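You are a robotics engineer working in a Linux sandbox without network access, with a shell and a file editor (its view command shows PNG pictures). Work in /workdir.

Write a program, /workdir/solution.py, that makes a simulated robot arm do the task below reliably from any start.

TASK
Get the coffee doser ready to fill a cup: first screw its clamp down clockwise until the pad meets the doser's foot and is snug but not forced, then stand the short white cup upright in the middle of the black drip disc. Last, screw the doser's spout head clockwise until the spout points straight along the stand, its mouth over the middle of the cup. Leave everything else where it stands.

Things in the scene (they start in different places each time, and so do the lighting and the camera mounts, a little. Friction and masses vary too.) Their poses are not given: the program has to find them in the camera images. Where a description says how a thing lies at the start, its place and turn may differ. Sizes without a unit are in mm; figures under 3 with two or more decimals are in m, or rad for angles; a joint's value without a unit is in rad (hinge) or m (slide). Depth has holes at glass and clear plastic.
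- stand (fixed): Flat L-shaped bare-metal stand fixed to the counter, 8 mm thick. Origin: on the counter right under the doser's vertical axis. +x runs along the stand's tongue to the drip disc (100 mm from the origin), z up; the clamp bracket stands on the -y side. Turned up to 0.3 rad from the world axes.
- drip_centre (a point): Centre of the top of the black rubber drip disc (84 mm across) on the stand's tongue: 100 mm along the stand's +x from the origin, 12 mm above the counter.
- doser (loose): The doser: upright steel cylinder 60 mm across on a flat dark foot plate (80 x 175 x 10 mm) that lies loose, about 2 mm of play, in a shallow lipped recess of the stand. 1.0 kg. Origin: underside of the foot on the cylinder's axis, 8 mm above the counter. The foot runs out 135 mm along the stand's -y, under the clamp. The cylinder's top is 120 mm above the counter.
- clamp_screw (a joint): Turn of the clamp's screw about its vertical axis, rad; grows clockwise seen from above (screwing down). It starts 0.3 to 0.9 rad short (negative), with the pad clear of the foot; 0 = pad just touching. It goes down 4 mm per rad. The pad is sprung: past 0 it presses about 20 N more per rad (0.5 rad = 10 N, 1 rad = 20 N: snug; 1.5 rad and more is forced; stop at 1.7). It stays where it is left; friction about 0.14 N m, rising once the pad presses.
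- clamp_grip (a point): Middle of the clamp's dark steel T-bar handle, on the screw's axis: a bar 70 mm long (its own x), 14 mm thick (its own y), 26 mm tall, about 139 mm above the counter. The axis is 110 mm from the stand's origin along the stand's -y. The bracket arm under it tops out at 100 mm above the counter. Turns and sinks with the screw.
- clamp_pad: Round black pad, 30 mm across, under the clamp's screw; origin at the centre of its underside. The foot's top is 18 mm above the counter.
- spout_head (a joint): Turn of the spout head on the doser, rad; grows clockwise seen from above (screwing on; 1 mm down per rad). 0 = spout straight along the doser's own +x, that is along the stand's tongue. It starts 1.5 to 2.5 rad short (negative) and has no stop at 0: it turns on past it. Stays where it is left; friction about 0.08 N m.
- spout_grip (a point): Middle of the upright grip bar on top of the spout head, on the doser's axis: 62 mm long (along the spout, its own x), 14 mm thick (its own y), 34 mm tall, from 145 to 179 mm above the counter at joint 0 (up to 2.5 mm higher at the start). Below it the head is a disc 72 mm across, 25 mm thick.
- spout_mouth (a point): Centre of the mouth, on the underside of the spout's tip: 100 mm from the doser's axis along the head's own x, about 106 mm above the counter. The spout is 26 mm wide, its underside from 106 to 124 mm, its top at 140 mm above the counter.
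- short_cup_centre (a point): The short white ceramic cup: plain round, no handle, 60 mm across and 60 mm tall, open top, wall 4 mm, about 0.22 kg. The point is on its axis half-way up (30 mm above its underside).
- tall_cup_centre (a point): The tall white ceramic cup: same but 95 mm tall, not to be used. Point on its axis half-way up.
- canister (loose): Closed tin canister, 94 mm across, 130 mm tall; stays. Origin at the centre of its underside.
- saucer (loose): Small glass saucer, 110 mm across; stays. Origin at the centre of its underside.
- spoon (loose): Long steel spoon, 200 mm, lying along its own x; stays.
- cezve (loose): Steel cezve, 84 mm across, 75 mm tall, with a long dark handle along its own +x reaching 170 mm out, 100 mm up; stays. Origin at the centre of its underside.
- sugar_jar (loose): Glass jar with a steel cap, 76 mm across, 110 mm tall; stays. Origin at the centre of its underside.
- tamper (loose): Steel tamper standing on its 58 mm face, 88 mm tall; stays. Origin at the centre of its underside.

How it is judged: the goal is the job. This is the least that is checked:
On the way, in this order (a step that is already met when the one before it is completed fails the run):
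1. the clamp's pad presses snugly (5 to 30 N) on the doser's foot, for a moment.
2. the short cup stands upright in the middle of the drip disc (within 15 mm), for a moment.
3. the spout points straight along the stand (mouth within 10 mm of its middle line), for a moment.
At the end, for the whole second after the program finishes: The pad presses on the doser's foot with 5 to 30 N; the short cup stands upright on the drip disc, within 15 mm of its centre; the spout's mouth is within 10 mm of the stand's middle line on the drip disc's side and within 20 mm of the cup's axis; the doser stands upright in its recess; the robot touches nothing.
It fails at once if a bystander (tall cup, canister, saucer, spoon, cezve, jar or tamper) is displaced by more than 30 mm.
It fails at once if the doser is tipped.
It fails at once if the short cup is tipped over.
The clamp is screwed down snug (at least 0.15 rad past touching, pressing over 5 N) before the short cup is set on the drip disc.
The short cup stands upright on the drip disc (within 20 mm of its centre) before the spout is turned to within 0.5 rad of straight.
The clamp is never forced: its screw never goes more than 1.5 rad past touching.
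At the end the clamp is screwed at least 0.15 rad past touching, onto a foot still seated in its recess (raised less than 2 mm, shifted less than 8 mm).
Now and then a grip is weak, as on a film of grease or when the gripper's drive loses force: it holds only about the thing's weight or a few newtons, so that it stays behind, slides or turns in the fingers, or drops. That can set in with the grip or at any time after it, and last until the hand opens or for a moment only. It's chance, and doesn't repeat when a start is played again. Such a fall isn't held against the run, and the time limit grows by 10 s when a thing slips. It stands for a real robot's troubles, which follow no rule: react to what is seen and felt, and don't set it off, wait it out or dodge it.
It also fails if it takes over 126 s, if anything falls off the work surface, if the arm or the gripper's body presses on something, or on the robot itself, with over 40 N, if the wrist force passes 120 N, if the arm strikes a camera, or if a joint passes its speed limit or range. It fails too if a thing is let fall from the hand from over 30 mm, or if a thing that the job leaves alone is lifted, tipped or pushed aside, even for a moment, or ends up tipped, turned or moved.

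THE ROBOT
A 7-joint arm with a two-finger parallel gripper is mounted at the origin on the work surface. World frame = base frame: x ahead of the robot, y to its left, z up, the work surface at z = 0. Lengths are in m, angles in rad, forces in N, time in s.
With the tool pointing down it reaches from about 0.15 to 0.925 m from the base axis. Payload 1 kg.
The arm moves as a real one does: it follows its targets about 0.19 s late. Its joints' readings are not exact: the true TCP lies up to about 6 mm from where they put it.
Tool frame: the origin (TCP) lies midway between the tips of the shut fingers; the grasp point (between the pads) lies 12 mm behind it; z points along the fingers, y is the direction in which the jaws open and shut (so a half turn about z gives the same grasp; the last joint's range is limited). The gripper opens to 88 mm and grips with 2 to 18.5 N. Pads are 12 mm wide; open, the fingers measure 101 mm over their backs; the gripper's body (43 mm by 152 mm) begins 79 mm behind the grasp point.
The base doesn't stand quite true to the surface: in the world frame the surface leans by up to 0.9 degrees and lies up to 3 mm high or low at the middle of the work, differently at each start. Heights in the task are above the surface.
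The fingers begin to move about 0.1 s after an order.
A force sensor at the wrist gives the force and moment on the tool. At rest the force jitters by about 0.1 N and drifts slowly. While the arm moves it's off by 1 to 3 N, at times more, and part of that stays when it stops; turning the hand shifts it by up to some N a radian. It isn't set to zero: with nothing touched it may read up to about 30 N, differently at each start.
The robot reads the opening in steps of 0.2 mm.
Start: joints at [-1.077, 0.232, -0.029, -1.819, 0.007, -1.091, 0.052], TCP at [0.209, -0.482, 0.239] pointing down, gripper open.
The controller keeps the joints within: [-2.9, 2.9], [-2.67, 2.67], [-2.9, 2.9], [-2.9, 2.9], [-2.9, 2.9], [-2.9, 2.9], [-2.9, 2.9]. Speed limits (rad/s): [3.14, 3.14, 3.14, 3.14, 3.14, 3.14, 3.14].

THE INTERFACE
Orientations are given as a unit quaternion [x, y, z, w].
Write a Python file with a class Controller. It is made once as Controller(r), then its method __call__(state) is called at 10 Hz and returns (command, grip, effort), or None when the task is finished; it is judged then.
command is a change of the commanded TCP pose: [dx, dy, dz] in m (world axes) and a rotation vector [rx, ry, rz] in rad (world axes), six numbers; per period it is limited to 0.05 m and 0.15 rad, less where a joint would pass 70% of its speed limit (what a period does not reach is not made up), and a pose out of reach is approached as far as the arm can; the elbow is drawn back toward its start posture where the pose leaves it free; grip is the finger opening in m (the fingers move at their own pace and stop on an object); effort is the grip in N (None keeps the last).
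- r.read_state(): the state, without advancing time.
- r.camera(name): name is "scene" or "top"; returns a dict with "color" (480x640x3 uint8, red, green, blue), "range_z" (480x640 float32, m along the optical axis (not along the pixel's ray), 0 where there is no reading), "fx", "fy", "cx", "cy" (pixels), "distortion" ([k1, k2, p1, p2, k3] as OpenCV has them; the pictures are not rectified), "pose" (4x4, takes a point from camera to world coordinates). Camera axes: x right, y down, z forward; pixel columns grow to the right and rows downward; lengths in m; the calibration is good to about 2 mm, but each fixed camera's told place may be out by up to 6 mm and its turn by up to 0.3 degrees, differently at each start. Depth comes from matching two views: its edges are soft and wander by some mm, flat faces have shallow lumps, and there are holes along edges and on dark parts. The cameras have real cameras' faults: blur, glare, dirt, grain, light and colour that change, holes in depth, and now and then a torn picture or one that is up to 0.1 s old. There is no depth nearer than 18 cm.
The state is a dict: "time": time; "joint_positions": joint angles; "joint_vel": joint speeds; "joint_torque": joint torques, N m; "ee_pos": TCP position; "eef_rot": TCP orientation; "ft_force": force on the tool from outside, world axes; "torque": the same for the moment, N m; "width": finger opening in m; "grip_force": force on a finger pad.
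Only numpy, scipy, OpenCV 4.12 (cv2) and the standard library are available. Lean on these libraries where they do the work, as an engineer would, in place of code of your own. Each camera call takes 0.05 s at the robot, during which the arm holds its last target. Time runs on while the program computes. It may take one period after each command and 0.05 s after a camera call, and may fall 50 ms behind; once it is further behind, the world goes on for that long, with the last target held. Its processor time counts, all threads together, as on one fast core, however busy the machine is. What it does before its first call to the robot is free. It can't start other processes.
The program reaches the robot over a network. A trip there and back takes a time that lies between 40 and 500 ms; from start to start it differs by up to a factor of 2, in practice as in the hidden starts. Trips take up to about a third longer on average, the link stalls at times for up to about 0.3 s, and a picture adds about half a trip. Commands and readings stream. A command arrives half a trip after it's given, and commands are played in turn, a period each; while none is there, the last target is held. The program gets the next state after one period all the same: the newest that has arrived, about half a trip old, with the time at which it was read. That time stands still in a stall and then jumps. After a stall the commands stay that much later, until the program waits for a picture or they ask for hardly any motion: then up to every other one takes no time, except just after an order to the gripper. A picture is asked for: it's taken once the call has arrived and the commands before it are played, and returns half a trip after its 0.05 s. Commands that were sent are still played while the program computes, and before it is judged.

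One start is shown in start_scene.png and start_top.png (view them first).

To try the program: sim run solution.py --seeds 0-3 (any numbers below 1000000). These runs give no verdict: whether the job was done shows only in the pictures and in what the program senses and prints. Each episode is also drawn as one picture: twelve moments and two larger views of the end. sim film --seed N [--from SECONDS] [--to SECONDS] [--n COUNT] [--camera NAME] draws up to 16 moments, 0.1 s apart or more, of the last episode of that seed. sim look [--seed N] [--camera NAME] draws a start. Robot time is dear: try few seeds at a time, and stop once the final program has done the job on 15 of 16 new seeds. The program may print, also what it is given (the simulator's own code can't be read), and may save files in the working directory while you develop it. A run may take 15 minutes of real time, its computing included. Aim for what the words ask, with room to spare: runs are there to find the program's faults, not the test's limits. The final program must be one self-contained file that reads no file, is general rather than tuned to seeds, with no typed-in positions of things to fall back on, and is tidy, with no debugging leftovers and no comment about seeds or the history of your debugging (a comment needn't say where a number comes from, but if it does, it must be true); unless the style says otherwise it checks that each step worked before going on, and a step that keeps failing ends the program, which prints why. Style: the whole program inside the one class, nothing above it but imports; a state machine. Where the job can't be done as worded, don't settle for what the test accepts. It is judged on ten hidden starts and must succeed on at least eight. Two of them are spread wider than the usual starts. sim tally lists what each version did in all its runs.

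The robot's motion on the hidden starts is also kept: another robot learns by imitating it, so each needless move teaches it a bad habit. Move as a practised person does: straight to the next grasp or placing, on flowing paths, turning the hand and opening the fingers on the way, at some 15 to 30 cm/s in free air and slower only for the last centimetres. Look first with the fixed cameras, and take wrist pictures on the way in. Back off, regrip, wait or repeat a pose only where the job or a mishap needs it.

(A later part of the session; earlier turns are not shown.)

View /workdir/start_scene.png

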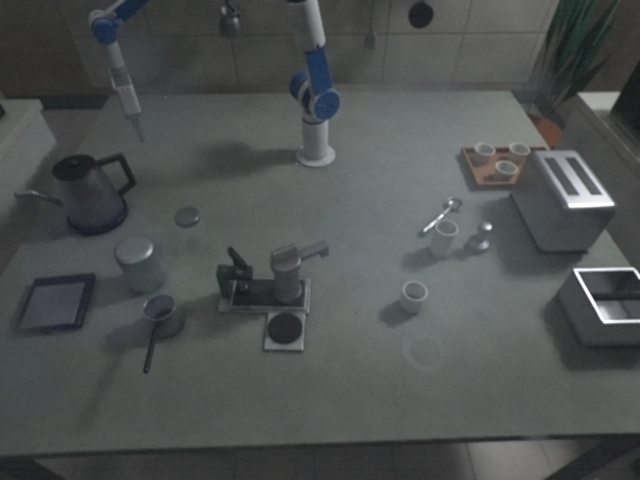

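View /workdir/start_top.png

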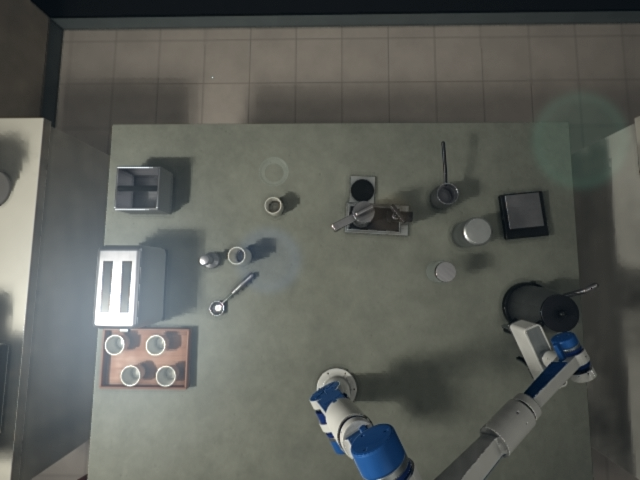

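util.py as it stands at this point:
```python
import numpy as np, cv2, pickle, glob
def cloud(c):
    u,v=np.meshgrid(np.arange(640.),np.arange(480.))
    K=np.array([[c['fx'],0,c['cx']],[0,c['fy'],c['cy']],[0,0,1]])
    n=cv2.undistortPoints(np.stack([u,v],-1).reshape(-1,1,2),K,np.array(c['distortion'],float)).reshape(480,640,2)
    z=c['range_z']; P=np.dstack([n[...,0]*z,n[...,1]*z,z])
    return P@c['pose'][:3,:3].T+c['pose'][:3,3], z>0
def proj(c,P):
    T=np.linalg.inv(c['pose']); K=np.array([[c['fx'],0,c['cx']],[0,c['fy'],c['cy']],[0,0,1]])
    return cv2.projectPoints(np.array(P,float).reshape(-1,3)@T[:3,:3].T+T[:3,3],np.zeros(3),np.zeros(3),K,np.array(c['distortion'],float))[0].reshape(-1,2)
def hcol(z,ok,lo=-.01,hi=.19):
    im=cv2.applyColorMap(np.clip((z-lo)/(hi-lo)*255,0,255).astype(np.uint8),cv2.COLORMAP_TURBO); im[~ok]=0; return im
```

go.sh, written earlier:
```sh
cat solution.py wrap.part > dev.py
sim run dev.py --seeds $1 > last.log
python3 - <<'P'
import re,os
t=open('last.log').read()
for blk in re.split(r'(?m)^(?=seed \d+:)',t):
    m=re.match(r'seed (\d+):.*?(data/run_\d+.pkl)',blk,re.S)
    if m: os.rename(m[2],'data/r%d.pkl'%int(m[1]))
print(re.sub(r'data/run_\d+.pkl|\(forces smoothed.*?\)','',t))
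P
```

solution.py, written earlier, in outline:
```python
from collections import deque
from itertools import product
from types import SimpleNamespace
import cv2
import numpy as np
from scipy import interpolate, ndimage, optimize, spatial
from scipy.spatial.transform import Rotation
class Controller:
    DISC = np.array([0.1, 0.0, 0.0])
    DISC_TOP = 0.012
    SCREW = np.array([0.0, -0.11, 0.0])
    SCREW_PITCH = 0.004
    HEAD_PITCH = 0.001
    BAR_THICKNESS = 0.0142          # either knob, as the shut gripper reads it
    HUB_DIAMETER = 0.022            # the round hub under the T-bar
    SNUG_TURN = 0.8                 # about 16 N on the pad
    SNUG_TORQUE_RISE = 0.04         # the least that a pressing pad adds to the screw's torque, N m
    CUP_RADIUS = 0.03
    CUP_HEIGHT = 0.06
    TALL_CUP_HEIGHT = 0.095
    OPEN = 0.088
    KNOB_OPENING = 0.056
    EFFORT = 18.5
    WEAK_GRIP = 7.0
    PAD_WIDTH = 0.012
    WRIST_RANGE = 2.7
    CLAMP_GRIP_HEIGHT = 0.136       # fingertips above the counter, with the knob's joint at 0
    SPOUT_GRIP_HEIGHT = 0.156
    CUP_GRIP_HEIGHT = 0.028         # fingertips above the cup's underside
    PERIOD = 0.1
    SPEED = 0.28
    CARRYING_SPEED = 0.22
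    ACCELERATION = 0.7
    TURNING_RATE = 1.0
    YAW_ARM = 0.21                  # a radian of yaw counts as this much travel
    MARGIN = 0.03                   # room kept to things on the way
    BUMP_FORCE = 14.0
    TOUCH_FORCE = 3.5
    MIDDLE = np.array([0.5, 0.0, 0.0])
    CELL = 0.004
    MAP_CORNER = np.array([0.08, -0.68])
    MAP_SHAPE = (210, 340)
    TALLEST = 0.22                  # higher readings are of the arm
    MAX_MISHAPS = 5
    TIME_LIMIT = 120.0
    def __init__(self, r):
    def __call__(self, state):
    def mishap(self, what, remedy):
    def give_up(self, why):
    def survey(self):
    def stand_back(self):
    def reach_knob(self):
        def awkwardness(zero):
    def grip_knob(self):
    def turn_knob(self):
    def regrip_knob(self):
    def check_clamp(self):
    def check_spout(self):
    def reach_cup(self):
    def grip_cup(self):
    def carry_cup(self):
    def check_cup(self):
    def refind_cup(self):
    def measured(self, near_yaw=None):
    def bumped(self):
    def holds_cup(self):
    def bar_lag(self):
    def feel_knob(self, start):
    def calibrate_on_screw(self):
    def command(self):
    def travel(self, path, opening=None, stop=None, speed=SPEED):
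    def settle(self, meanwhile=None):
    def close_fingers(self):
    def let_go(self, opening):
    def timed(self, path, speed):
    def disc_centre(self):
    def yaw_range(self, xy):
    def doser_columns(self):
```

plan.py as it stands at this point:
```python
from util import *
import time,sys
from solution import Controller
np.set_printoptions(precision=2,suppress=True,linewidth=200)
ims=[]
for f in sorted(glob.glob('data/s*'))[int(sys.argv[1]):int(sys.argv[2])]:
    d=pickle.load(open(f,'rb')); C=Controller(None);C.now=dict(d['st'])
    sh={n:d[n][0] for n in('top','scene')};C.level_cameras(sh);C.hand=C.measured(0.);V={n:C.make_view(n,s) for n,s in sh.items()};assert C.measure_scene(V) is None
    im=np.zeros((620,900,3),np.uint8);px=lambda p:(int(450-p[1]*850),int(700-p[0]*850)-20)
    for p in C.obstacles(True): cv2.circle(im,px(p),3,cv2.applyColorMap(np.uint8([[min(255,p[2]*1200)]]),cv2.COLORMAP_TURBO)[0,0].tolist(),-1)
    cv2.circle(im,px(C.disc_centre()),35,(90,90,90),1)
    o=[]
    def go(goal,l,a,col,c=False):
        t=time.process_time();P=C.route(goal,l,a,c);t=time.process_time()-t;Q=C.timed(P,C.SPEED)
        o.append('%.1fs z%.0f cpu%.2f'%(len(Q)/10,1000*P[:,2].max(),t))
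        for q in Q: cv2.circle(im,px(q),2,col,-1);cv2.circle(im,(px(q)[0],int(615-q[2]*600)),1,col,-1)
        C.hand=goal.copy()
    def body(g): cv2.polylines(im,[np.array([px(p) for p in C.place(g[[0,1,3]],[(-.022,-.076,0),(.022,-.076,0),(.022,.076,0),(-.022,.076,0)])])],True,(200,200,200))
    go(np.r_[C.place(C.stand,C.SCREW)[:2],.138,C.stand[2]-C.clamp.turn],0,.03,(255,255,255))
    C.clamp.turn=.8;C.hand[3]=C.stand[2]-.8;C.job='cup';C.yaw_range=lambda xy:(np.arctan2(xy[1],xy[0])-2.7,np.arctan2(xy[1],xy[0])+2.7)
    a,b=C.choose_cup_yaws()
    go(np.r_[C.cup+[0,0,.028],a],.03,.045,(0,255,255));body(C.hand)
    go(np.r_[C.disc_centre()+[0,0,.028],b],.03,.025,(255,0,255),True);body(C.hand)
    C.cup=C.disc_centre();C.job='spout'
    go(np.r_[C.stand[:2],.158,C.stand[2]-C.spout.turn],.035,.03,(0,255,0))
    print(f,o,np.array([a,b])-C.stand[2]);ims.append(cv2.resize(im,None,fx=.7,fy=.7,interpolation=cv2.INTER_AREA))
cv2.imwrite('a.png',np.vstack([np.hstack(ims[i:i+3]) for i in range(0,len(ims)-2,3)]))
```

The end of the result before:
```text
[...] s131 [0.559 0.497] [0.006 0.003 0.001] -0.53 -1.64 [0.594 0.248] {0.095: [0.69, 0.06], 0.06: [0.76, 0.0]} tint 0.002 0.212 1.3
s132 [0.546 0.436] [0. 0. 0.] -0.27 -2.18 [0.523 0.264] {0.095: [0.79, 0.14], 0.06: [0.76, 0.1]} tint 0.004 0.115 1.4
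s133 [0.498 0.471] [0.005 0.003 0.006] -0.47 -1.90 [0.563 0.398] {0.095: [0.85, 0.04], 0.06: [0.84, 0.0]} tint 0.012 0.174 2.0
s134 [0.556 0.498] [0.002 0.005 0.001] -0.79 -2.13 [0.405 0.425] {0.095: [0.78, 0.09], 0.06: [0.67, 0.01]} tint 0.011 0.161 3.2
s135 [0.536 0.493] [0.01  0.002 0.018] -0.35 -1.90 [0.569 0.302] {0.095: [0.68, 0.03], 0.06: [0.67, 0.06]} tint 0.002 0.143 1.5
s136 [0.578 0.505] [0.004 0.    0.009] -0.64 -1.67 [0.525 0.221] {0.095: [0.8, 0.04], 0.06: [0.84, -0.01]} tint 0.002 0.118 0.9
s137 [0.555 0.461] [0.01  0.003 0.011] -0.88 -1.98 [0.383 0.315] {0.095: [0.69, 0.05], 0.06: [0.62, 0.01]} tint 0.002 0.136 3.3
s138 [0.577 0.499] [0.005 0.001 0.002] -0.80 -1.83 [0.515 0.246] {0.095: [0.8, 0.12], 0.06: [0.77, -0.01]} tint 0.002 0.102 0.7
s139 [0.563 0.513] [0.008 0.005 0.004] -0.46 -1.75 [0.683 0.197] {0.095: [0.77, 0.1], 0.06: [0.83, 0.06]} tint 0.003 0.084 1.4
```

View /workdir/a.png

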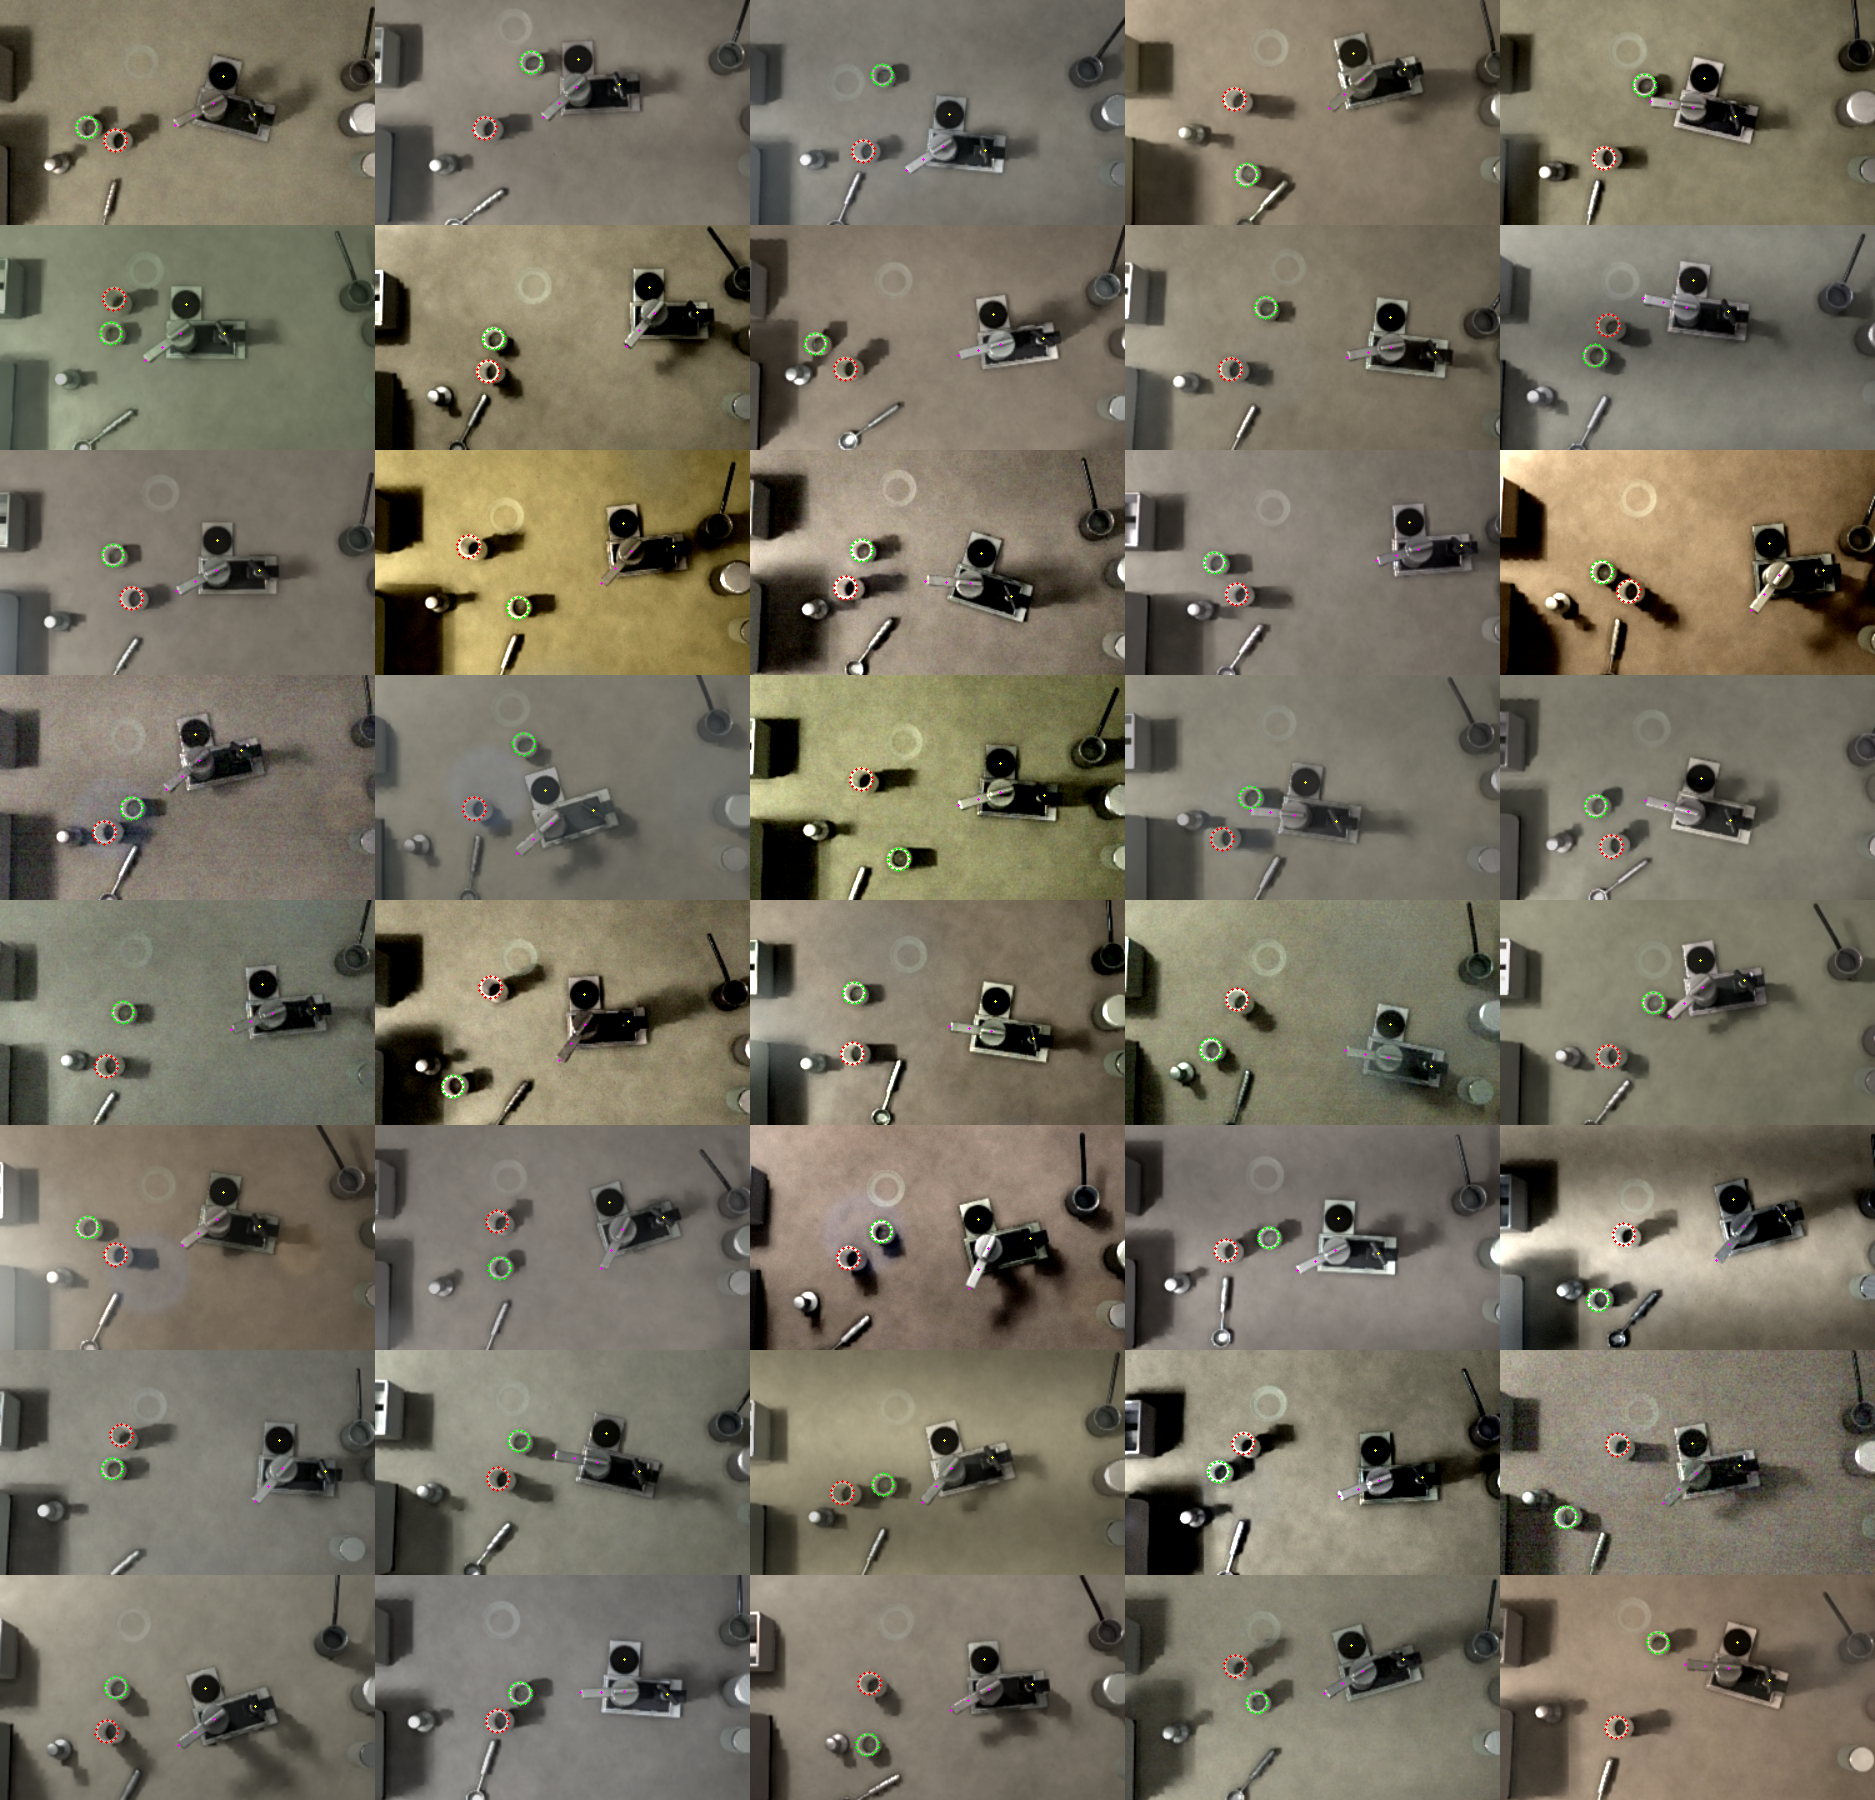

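```bash
cd /workdir; python3 - <<'E'
s=open('plan.py').read()
s=s.replace("o.append('%.1fs z%.0f cpu%.2f'%(len(Q)/10,1000*P[:,2].max(),t))","cl=C.clearance(P,C.obstacles(False),.06 if c else .088 if C.job=='cup' else .056,c);o.append('z%.0f clr%.0f cpu%.2f'%(1000*P[:,2].max(),1000*cl.min(),t))").replace(".03,.025,(255,0,255)",".025,.015,(255,0,255)")
open('plan.py','w').write(s)
E
python3 plan.py 0 60
```

```text
data/s000.pkl ['z240 clr21 cpu0.01', 'z216 clr32 cpu0.02', 'z72 clr34 cpu0.02', 'z219 clr10 cpu0.01'] [-0.44 -0.3 ]
data/s001.pkl ['z237 clr21 cpu0.01', 'z216 clr32 cpu0.03', 'z72 clr33 cpu0.02', 'z219 clr10 cpu0.01'] [0.66 0.3 ]
data/s002.pkl ['z246 clr21 cpu0.01', 'z218 clr31 cpu0.02', 'z90 clr30 cpu0.03', 'z219 clr10 cpu0.02'] [-0.44 -0.3 ]
data/s003.pkl ['z244 clr21 cpu0.01', 'z242 clr30 cpu0.03', 'z137 clr30 cpu0.08', 'z219 clr10 cpu0.01'] [-0.44 -0.3 ]
data/s004.pkl ['z233 clr21 cpu0.01', 'z216 clr29 cpu0.02', 'z93 clr32 cpu0.04', 'z219 clr10 cpu0.01'] [-0.64 -0.3 ]
data/s005.pkl ['z244 clr21 cpu0.01', 'z216 clr28 cpu0.01', 'z72 clr28 cpu0.01', 'z219 clr10 cpu0.01'] [0.16 0.3 ]
data/s006.pkl ['z235 clr21 cpu0.01', 'z199 clr31 cpu0.02', 'z72 clr21 cpu0.01', 'z219 clr10 cpu0.01'] [0.16 0.3 ]
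data/s007.pkl ['z245 clr21 cpu0.01', 'z242 clr34 cpu0.02', 'z90 clr31 cpu0.05', 'z219 clr10 cpu0.01'] [-0.44 -0.3 ]
data/s008.pkl ['z235 clr21 cpu0.01', 'z199 clr33 cpu0.02', 'z72 clr22 cpu0.01', 'z219 clr10 cpu0.01'] [-0.34 -0.2 ]
data/s009.pkl ['z233 clr21 cpu0.01', 'z199 clr30 cpu0.01', 'z90 clr21 cpu0.02', 'z219 clr10 cpu0.01'] [-0.34 -0.2 ]
data/s010.pkl ['z239 clr21 cpu0.01', 'z216 clr30 cpu0.03', 'z72 clr32 cpu0.06', 'z219 clr10 cpu0.01'] [-0.64 -0.3 ]
data/s011.pkl ['z236 clr21 cpu0.01', 'z216 clr30 cpu0.03', 'z72 clr34 cpu0.03', 'z219 clr10 cpu0.01'] [-0.44 -0.3 ]
data/s012.pkl ['z240 clr21 cpu0.01', 'z242 clr31 cpu0.03', 'z73 clr30 cpu0.04', 'z219 clr10 cpu0.01'] [-0.44 -0.3 ]
data/s013.pkl ['z239 clr21 cpu0.01', 'z216 clr24 cpu0.02', 'z73 clr20 cpu0.03', 'z219 clr10 cpu0.01'] [0.46 0.3 ]
data/s014.pkl ['z238 clr21 cpu0.01', 'z199 clr31 cpu0.01', 'z72 clr20 cpu0.01', 'z219 clr10 cpu0.01'] [0.26 0.3 ]
data/s015.pkl ['z247 clr21 cpu0.01', 'z216 clr30 cpu0.03', 'z141 clr25 cpu0.16', 'z219 clr10 cpu0.01'] [-0.44 -0.3 ]
data/s016.pkl ['z235 clr21 cpu0.01', 'z199 clr32 cpu0.02', 'z72 clr21 cpu0.02', 'z219 clr10 cpu0.01'] [0.36 0.3 ]
data/s017.pkl ['z245 clr21 cpu0.01', 'z242 clr33 cpu0.03', 'z72 clr32 cpu0.02', 'z219 clr10 cpu0.01'] [-0.44 -0.3 ]
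data/s018.pkl ['z245 clr21 cpu0.01', 'z216 clr32 cpu0.02', 'z72 clr31 cpu0.02', 'z219 clr10 cpu0.01'] [-0.44 -0.3 ]
data/s019.pkl ['z245 clr21 cpu0.01', 'z216 clr29 cpu0.02', 'z90 clr26 cpu0.09', 'z219 clr10 cpu0.01'] [-0.84 -0.3 ]
data/s100.pkl ['z235 clr21 cpu0.01', 'z183 clr30 cpu0.03', 'z90 clr21 cpu0.10', 'z219 clr10 cpu0.01'] [-1.14 -0.3 ]
data/s101.pkl ['z239 clr21 cpu0.01', 'z199 clr30 cpu0.02', 'z90 clr23 cpu0.03', 'z219 clr10 cpu0.01'] [-0.24 -0.1 ]
data/s102.pkl ['z243 clr21 cpu0.01', 'z199 clr34 cpu0.01', 'z72 clr34 cpu0.01', 'z219 clr10 cpu0.01'] [-0.44 -0.3 ]
data/s103.pkl ['z243 clr21 cpu0.01', 'z242 clr32 cpu0.03', 'z137 clr31 cpu0.08', 'z219 clr10 cpu0.01'] [-0.44 -0.3 ]
data/s104.pkl ['z239 clr21 cpu0.01', 'z199 clr27 cpu0.02', 'z72 clr20 cpu0.03', 'z219 clr10 cpu0.02'] [0.66 0.3 ]
data/s105.pkl ['z234 clr21 cpu0.01', 'z216 clr31 cpu0.02', 'z164 clr21 cpu0.08', 'z219 clr10 cpu0.01'] [-0.04  0.1 ]
data/s106.pkl ['z245 clr21 cpu0.01', 'z242 clr23 cpu0.03', 'z72 clr22 cpu0.01', 'z219 clr10 cpu0.01'] [0.36 0.3 ]
data/s107.pkl ['z234 clr21 cpu0.01', 'z216 clr30 cpu0.04', 'z72 clr21 cpu0.01', 'z219 clr10 cpu0.01'] [0.06 0.2 ]
data/s108.pkl ['z243 clr21 cpu0.01', 'z216 clr32 cpu0.02', 'z72 clr31 cpu0.01', 'z219 clr10 cpu0.01'] [-0.44 -0.3 ]
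data/s109.pkl ['z231 clr21 cpu0.01', 'z216 clr29 cpu0.02', 'z170 clr28 cpu0.13', 'z219 clr10 cpu0.01'] [-0.44 -0.3 ]
data/s110.pkl ['z243 clr21 cpu0.01', 'z199 clr30 cpu0.02', 'z72 clr22 cpu0.01', 'z219 clr10 cpu0.01'] [0.36 0.3 ]
data/s111.pkl ['z232 clr21 cpu0.01', 'z242 clr31 cpu0.04', 'z93 clr20 cpu0.06', 'z219 clr10 cpu0.02'] [-0.14  0.  ]
data/s112.pkl ['z237 clr21 cpu0.01', 'z216 clr30 cpu0.03', 'z72 clr20 cpu0.02', 'z219 clr10 cpu0.01'] [0.56 0.3 ]
data/s113.pkl ['z240 clr21 cpu0.01', 'z242 clr30 cpu0.02', 'z72 clr32 cpu0.01', 'z219 clr10 cpu0.01'] [-0.34 -0.2 ]
data/s114.pkl ['z234 clr21 cpu0.01', 'z216 clr32 cpu0.02', 'z72 clr26 cpu0.02', 'z219 clr10 cpu0.01'] [0.26 0.3 ]
data/s115.pkl ['z235 clr21 cpu0.01', 'z216 clr33 cpu0.02', 'z72 clr31 cpu0.03', 'z219 clr10 cpu0.01'] [-0.44 -0.3 ]
data/s116.pkl ['z240 clr21 cpu0.01', 'z199 clr32 cpu0.01', 'z72 clr21 cpu0.01', 'z219 clr10 cpu0.01'] [-0.44 -0.3 ]
data/s117.pkl ['z242 clr21 cpu0.01', 'z242 clr34 cpu0.02', 'z90 clr31 cpu0.04', 'z219 clr10 cpu0.01'] [-0.44 -0.3 ]
data/s118.pkl ['z241 clr21 cpu0.01', 'z199 clr11 cpu0.01', 'z72 clr3 cpu0.06', 'z219 clr10 cpu0.01'] [0.76 0.3 ]
data/s119.pkl ['z239 clr21 cpu0.01', 'z216 clr27 cpu0.02', 'z93 clr22 cpu0.04', 'z219 clr10 cpu0.01'] [-1.04 -0.3 ]
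data/s120.pkl ['z232 clr21 cpu0.01', 'z216 clr30 cpu0.02', 'z72 clr34 cpu0.01', 'z219 clr10 cpu0.01'] [-0.44 -0.3 ]
data/s121.pkl ['z240 clr21 cpu0.01', 'z183 clr29 cpu0.02', 'z90 clr29 cpu0.03', 'z219 clr10 cpu0.01'] [-0.14  0.  ]
data/s122.pkl ['z238 clr21 cpu0.01', 'z216 clr30 cpu0.02', 'z72 clr34 cpu0.01', 'z219 clr10 cpu0.01'] [-0.44 -0.3 ]
data/s123.pkl ['z237 clr21 cpu0.01', 'z216 clr29 cpu0.04', 'z90 clr26 cpu0.09', 'z219 clr10 cpu0.01'] [-0.44 -0.3 ]
data/s124.pkl ['z237 clr21 cpu0.01', 'z216 clr29 cpu0.07', 'z72 clr29 cpu0.02', 'z219 clr10 cpu0.01'] [0.46 0.3 ]
data/s125.pkl ['z241 clr21 cpu0.01', 'z242 clr29 cpu0.03', 'z72 clr29 cpu0.02', 'z219 clr10 cpu0.01'] [0.06 0.2 ]
data/s126.pkl ['z233 clr21 cpu0.01', 'z216 clr32 cpu0.02', 'z90 clr26 cpu0.05', 'z219 clr10 cpu0.01'] [-0.44 -0.3 ]
data/s127.pkl ['z241 clr21 cpu0.01', 'z216 clr34 cpu0.02', 'z72 clr34 cpu0.01', 'z219 clr10 cpu0.01'] [-0.44 -0.3 ]
data/s128.pkl ['z238 clr21 cpu0.01', 'z216 clr25 cpu0.02', 'z73 clr21 cpu0.02', 'z219 clr10 cpu0.01'] [-0.04  0.1 ]
data/s129.pkl ['z243 clr21 cpu0.01', 'z242 clr30 cpu0.02', 'z72 clr26 cpu0.04', 'z219 clr10 cpu0.01'] [0.16 0.3 ]
data/s130.pkl ['z241 clr21 cpu0.01', 'z242 clr30 cpu0.03', 'z90 clr21 cpu0.07', 'z219 clr10 cpu0.01'] [-0.14  0.  ]
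data/s131.pkl ['z239 clr21 cpu0.01', 'z216 clr30 cpu0.03', 'z72 clr34 cpu0.02', 'z219 clr10 cpu0.01'] [-0.44 -0.3 ]
data/s132.pkl ['z240 clr21 cpu0.01', 'z216 clr32 cpu0.02', 'z72 clr34 cpu0.02', 'z219 clr10 cpu0.01'] [-0.84 -0.3 ]
data/s133.pkl ['z238 clr21 cpu0.01', 'z216 clr27 cpu0.02', 'z141 clr21 cpu0.07', 'z219 clr10 cpu0.01'] [-1.64 -0.3 ]
data/s134.pkl ['z238 clr21 cpu0.01', 'z242 clr33 cpu0.02', 'z90 clr27 cpu0.03', 'z219 clr10 cpu0.01'] [-0.04  0.1 ]
data/s135.pkl ['z230 clr21 cpu0.01', 'z199 clr33 cpu0.01', 'z72 clr34 cpu0.01', 'z219 clr10 cpu0.01'] [-0.44 -0.3 ]
data/s136.pkl ['z241 clr21 cpu0.01', 'z216 clr29 cpu0.02', 'z72 clr34 cpu0.02', 'z219 clr10 cpu0.01'] [-0.44 -0.3 ]
data/s137.pkl ['z235 clr21 cpu0.01', 'z242 clr30 cpu0.02', 'z134 clr28 cpu0.07', 'z219 clr10 cpu0.01'] [-0.84 -0.3 ]
data/s138.pkl ['z233 clr21 cpu0.01', 'z216 clr32 cpu0.02', 'z90 clr31 cpu0.04', 'z219 clr10 cpu0.01'] [-0.44 -0.3 ]
data/s139.pkl ['z235 clr21 cpu0.01', 'z216 clr31 cpu0.02', 'z72 clr21 cpu0.03', 'z219 clr10 cpu0.01'] [0.16 0.3 ]
```

```bash
cd /workdir; cat > dist.py <<'E'
from util import *
from solution import Controller
np.set_printoptions(precision=0,suppress=True,linewidth=200)
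o=[]
for f in sorted(glob.glob('data/s*')):
    d=pickle.load(open(f,'rb')); C=Controller(None)
    sh={n:d[n][0] for n in('top','scene')};C.level_cameras(sh);V={n:C.make_view(n,s) for n,s in sh.items()};C.measure_scene(V)
    D=C.doser_columns()
    for k,c in enumerate((C.cup,C.tall_cup)):
        z=complex(*(c[:2]-C.stand[:2]))*np.exp(-1j*C.stand[2])
        o.append((1000*np.hypot(*(D-c)[:,:2].T).min(),1000*abs(z),1000*z.real,1000*z.imag,-100*C.spout.turn,k,int(f[6:9])))
o=np.array(sorted(o));print(o[:14]);print(np.sort(o[:,1])[:14])
E
python3 dist.py; bash go.sh 118,104,109,133; python3 an.py 118 104 109 133
```

```text
[[ 33. 143.  31. 139. 161.   0. 118.]
 [ 50. 157.  35. 153. 167.   0. 104.]
 [ 56. 172. -34. 169. 161.   0.  19.]
 [ 59. 144.  -6. 144. 213.   0. 124.]
 [ 69. 169. -63. 157. 153.   1.   5.]
 [ 92. 207. -48. 201. 201.   0.   4.]
 [ 93. 129.  13. 128. 245.   0.   1.]
 [100. 216. -85. 198. 188.   0.   2.]
 [102. 207. -90. 186. 161.   1. 118.]
 [104. 215.  26. 213. 175.   0. 139.]
 [107. 222. -76. 209. 209.   0. 115.]
 [107. 213. -68. 202. 150.   1. 109.]
 [111. 190.  26. 188. 211.   0. 128.]
 [115. 230.  18. 230. 164.   0. 131.]]
[129. 143. 144. 154. 157. 169. 172. 190. 194. 199. 207. 207. 207. 209.]
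seed 118: ran (24.99 s, 0.49 s of it while the program computed)
  peaks : {'wrist_N': 16.51, 'joint_speed': 0.35}
  printed:
    Clamp snug: 0.79 rad past touching, torque up by 0.11 N m.
    Cup on the disc: 0.2 mm from its middle.
    Spout straight: -0.002 rad by the hand, -0.011 rad by the camera.
    reach_knob@0.0 grip_knob@4.5 turn_knob@5.3 check_clamp@7.8 reach_cup@8.0 grip_cup@10.8 carry_cup@11.7 check_cup@15.1 reach_knob@15.4 grip_knob@18.3 turn_knob@19.1 check_spout@21.8 done@23.0
    offset [0.4 2.3 0. ] stand [ 0.461  0.169 -0.173] 
seed 104: ran (24.47 s, 0.46 s of it while the program computed)
  peaks : {'wrist_N': 11.62, 'joint_speed': 0.36}
  printed:
    Clamp snug: 0.79 rad past touching, torque up by 0.11 N m.
    Cup on the disc: 1.6 mm from its middle.
    Spout straight: -0.013 rad by the hand, -0.009 rad by the camera.
    reach_knob@0.0 grip_knob@4.4 turn_knob@5.3 check_clamp@7.8 reach_cup@8.1 grip_cup@10.8 carry_cup@11.6 check_cup@14.6 reach_knob@14.9 grip_knob@17.8 turn_knob@18.7 check_spout@21.4 done@22.5
    offset [-2.1 -0.7  0. ] stand [ 0.557  0.077 -0.226] 
seed 109: ran (31.06 s, 0.68 s of it while the program computed)
  peaks : {'wrist_N': 9.19, 'joint_speed': 0.36}
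  printed:
    Clamp snug: 0.79 rad past touching, torque up by 0.12 N m.
    12.8 s: the cup slipped from the fingers; trying again
    Cup on the disc: 0.7 mm from its middle.
    Spout straight: -0.013 rad by the hand, 0.005 rad by the camera.
    reach_knob@0.0 grip_knob@4.7 turn_knob@5.5 check_clamp@8.0 reach_cup@8.3 grip_cup@11.1 carry_cup@11.9 refind_cup@12.8 reach_cup@13.4 grip_cup@16.1 carry_cup@16.8 check_cup@21.8 reach_knob@22.1 grip_knob@24.9 turn_knob@25.7 check_spout@28.1 done@29.2
    offset [-1.1  1.4  0. ] stand [ 0.614  0.096 -0.105] 
seed 133: ran (27.62 s, 0.52 s of it while the program computed)
  peaks : {'wrist_N': 10.26, 'joint_speed': 0.41}
  printed:
    Clamp snug: 0.78 rad past touching, torque up by 0.14 N m.
    Cup on the disc: 1.8 mm from its middle.
    Spout straight: -0.008 rad by the hand, 0.012 rad by the camera.
    reach_knob@0.0 grip_knob@4.2 turn_knob@5.1 check_clamp@7.4 reach_cup@7.7 grip_cup@11.1 carry_cup@11.9 check_cup@16.8 reach_knob@17.1 grip_knob@20.4 turn_knob@21.4 check_spout@24.5 done@25.6
    offset [-8.9 -0.9  0. ] stand [ 0.525 -0.051  0.044] 
seed 104 drawn, picture: /workdir/pics/film_82_104.png
seed 109 drawn, picture: /workdir/pics/film_82_109.png
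seed 118 drawn, picture: /workdir/pics/film_82_118.png
seed 133 drawn, picture: /workdir/pics/film_82_133.png
4 run

118 reach_k clr 41/21 zmax 242 | turn Mxy 1.09 Fz 6 Mz 0.20 w14.0-13.8 q7 1.1 | reach_c clr 30/12 zmax 197 | carry_c clr 32/2 zmax 74 | set Fz 11 | reach_k clr 32/14 zmax 220 | turn Mxy 0.62 Fz 3 Mz 0.14 w13.8-13.8 q7 1.0
104 reach_k clr 41/22 zmax 240 | turn Mxy 1.07 Fz 4 Mz 0.34 w14.0-13.8 q7 0.9 | reach_c clr 31/27 zmax 196 | carry_c clr 27/18 zmax 74 | set Fz 8 | reach_k clr 35/17 zmax 220 | turn Mxy 0.38 Fz 2 Mz 0.25 w13.8-13.8 q7 1.2
109 reach_k clr 38/20 zmax 231 | turn Mxy 1.02 Fz 4 Mz 0.30 w14.0-14.0 q7 0.9 | reach_c clr 32/32 zmax 238 | carry_c clr 1000/29 zmax 136 | reach_c clr 1000/47 zmax 193 | carry_c clr 30/30 zmax 173 | set Fz 7 | reach_k clr 34/13 zmax 221 | turn Mxy 0.64 Fz 1 Mz 0.25 w13.8-13.8 q7 1.1
133 reach_k clr 39/19 zmax 239 | turn Mxy 1.14 Fz 5 Mz 0.42 w14.2-14.4 q7 0.7 | reach_c clr 36/27 zmax 239 | carry_c clr 30/21 zmax 143 | set Fz 9 | reach_k clr 33/20 zmax 220 | turn Mxy 0.63 Fz 2 Mz 0.25 w13.8-13.8 q7 1.9
```

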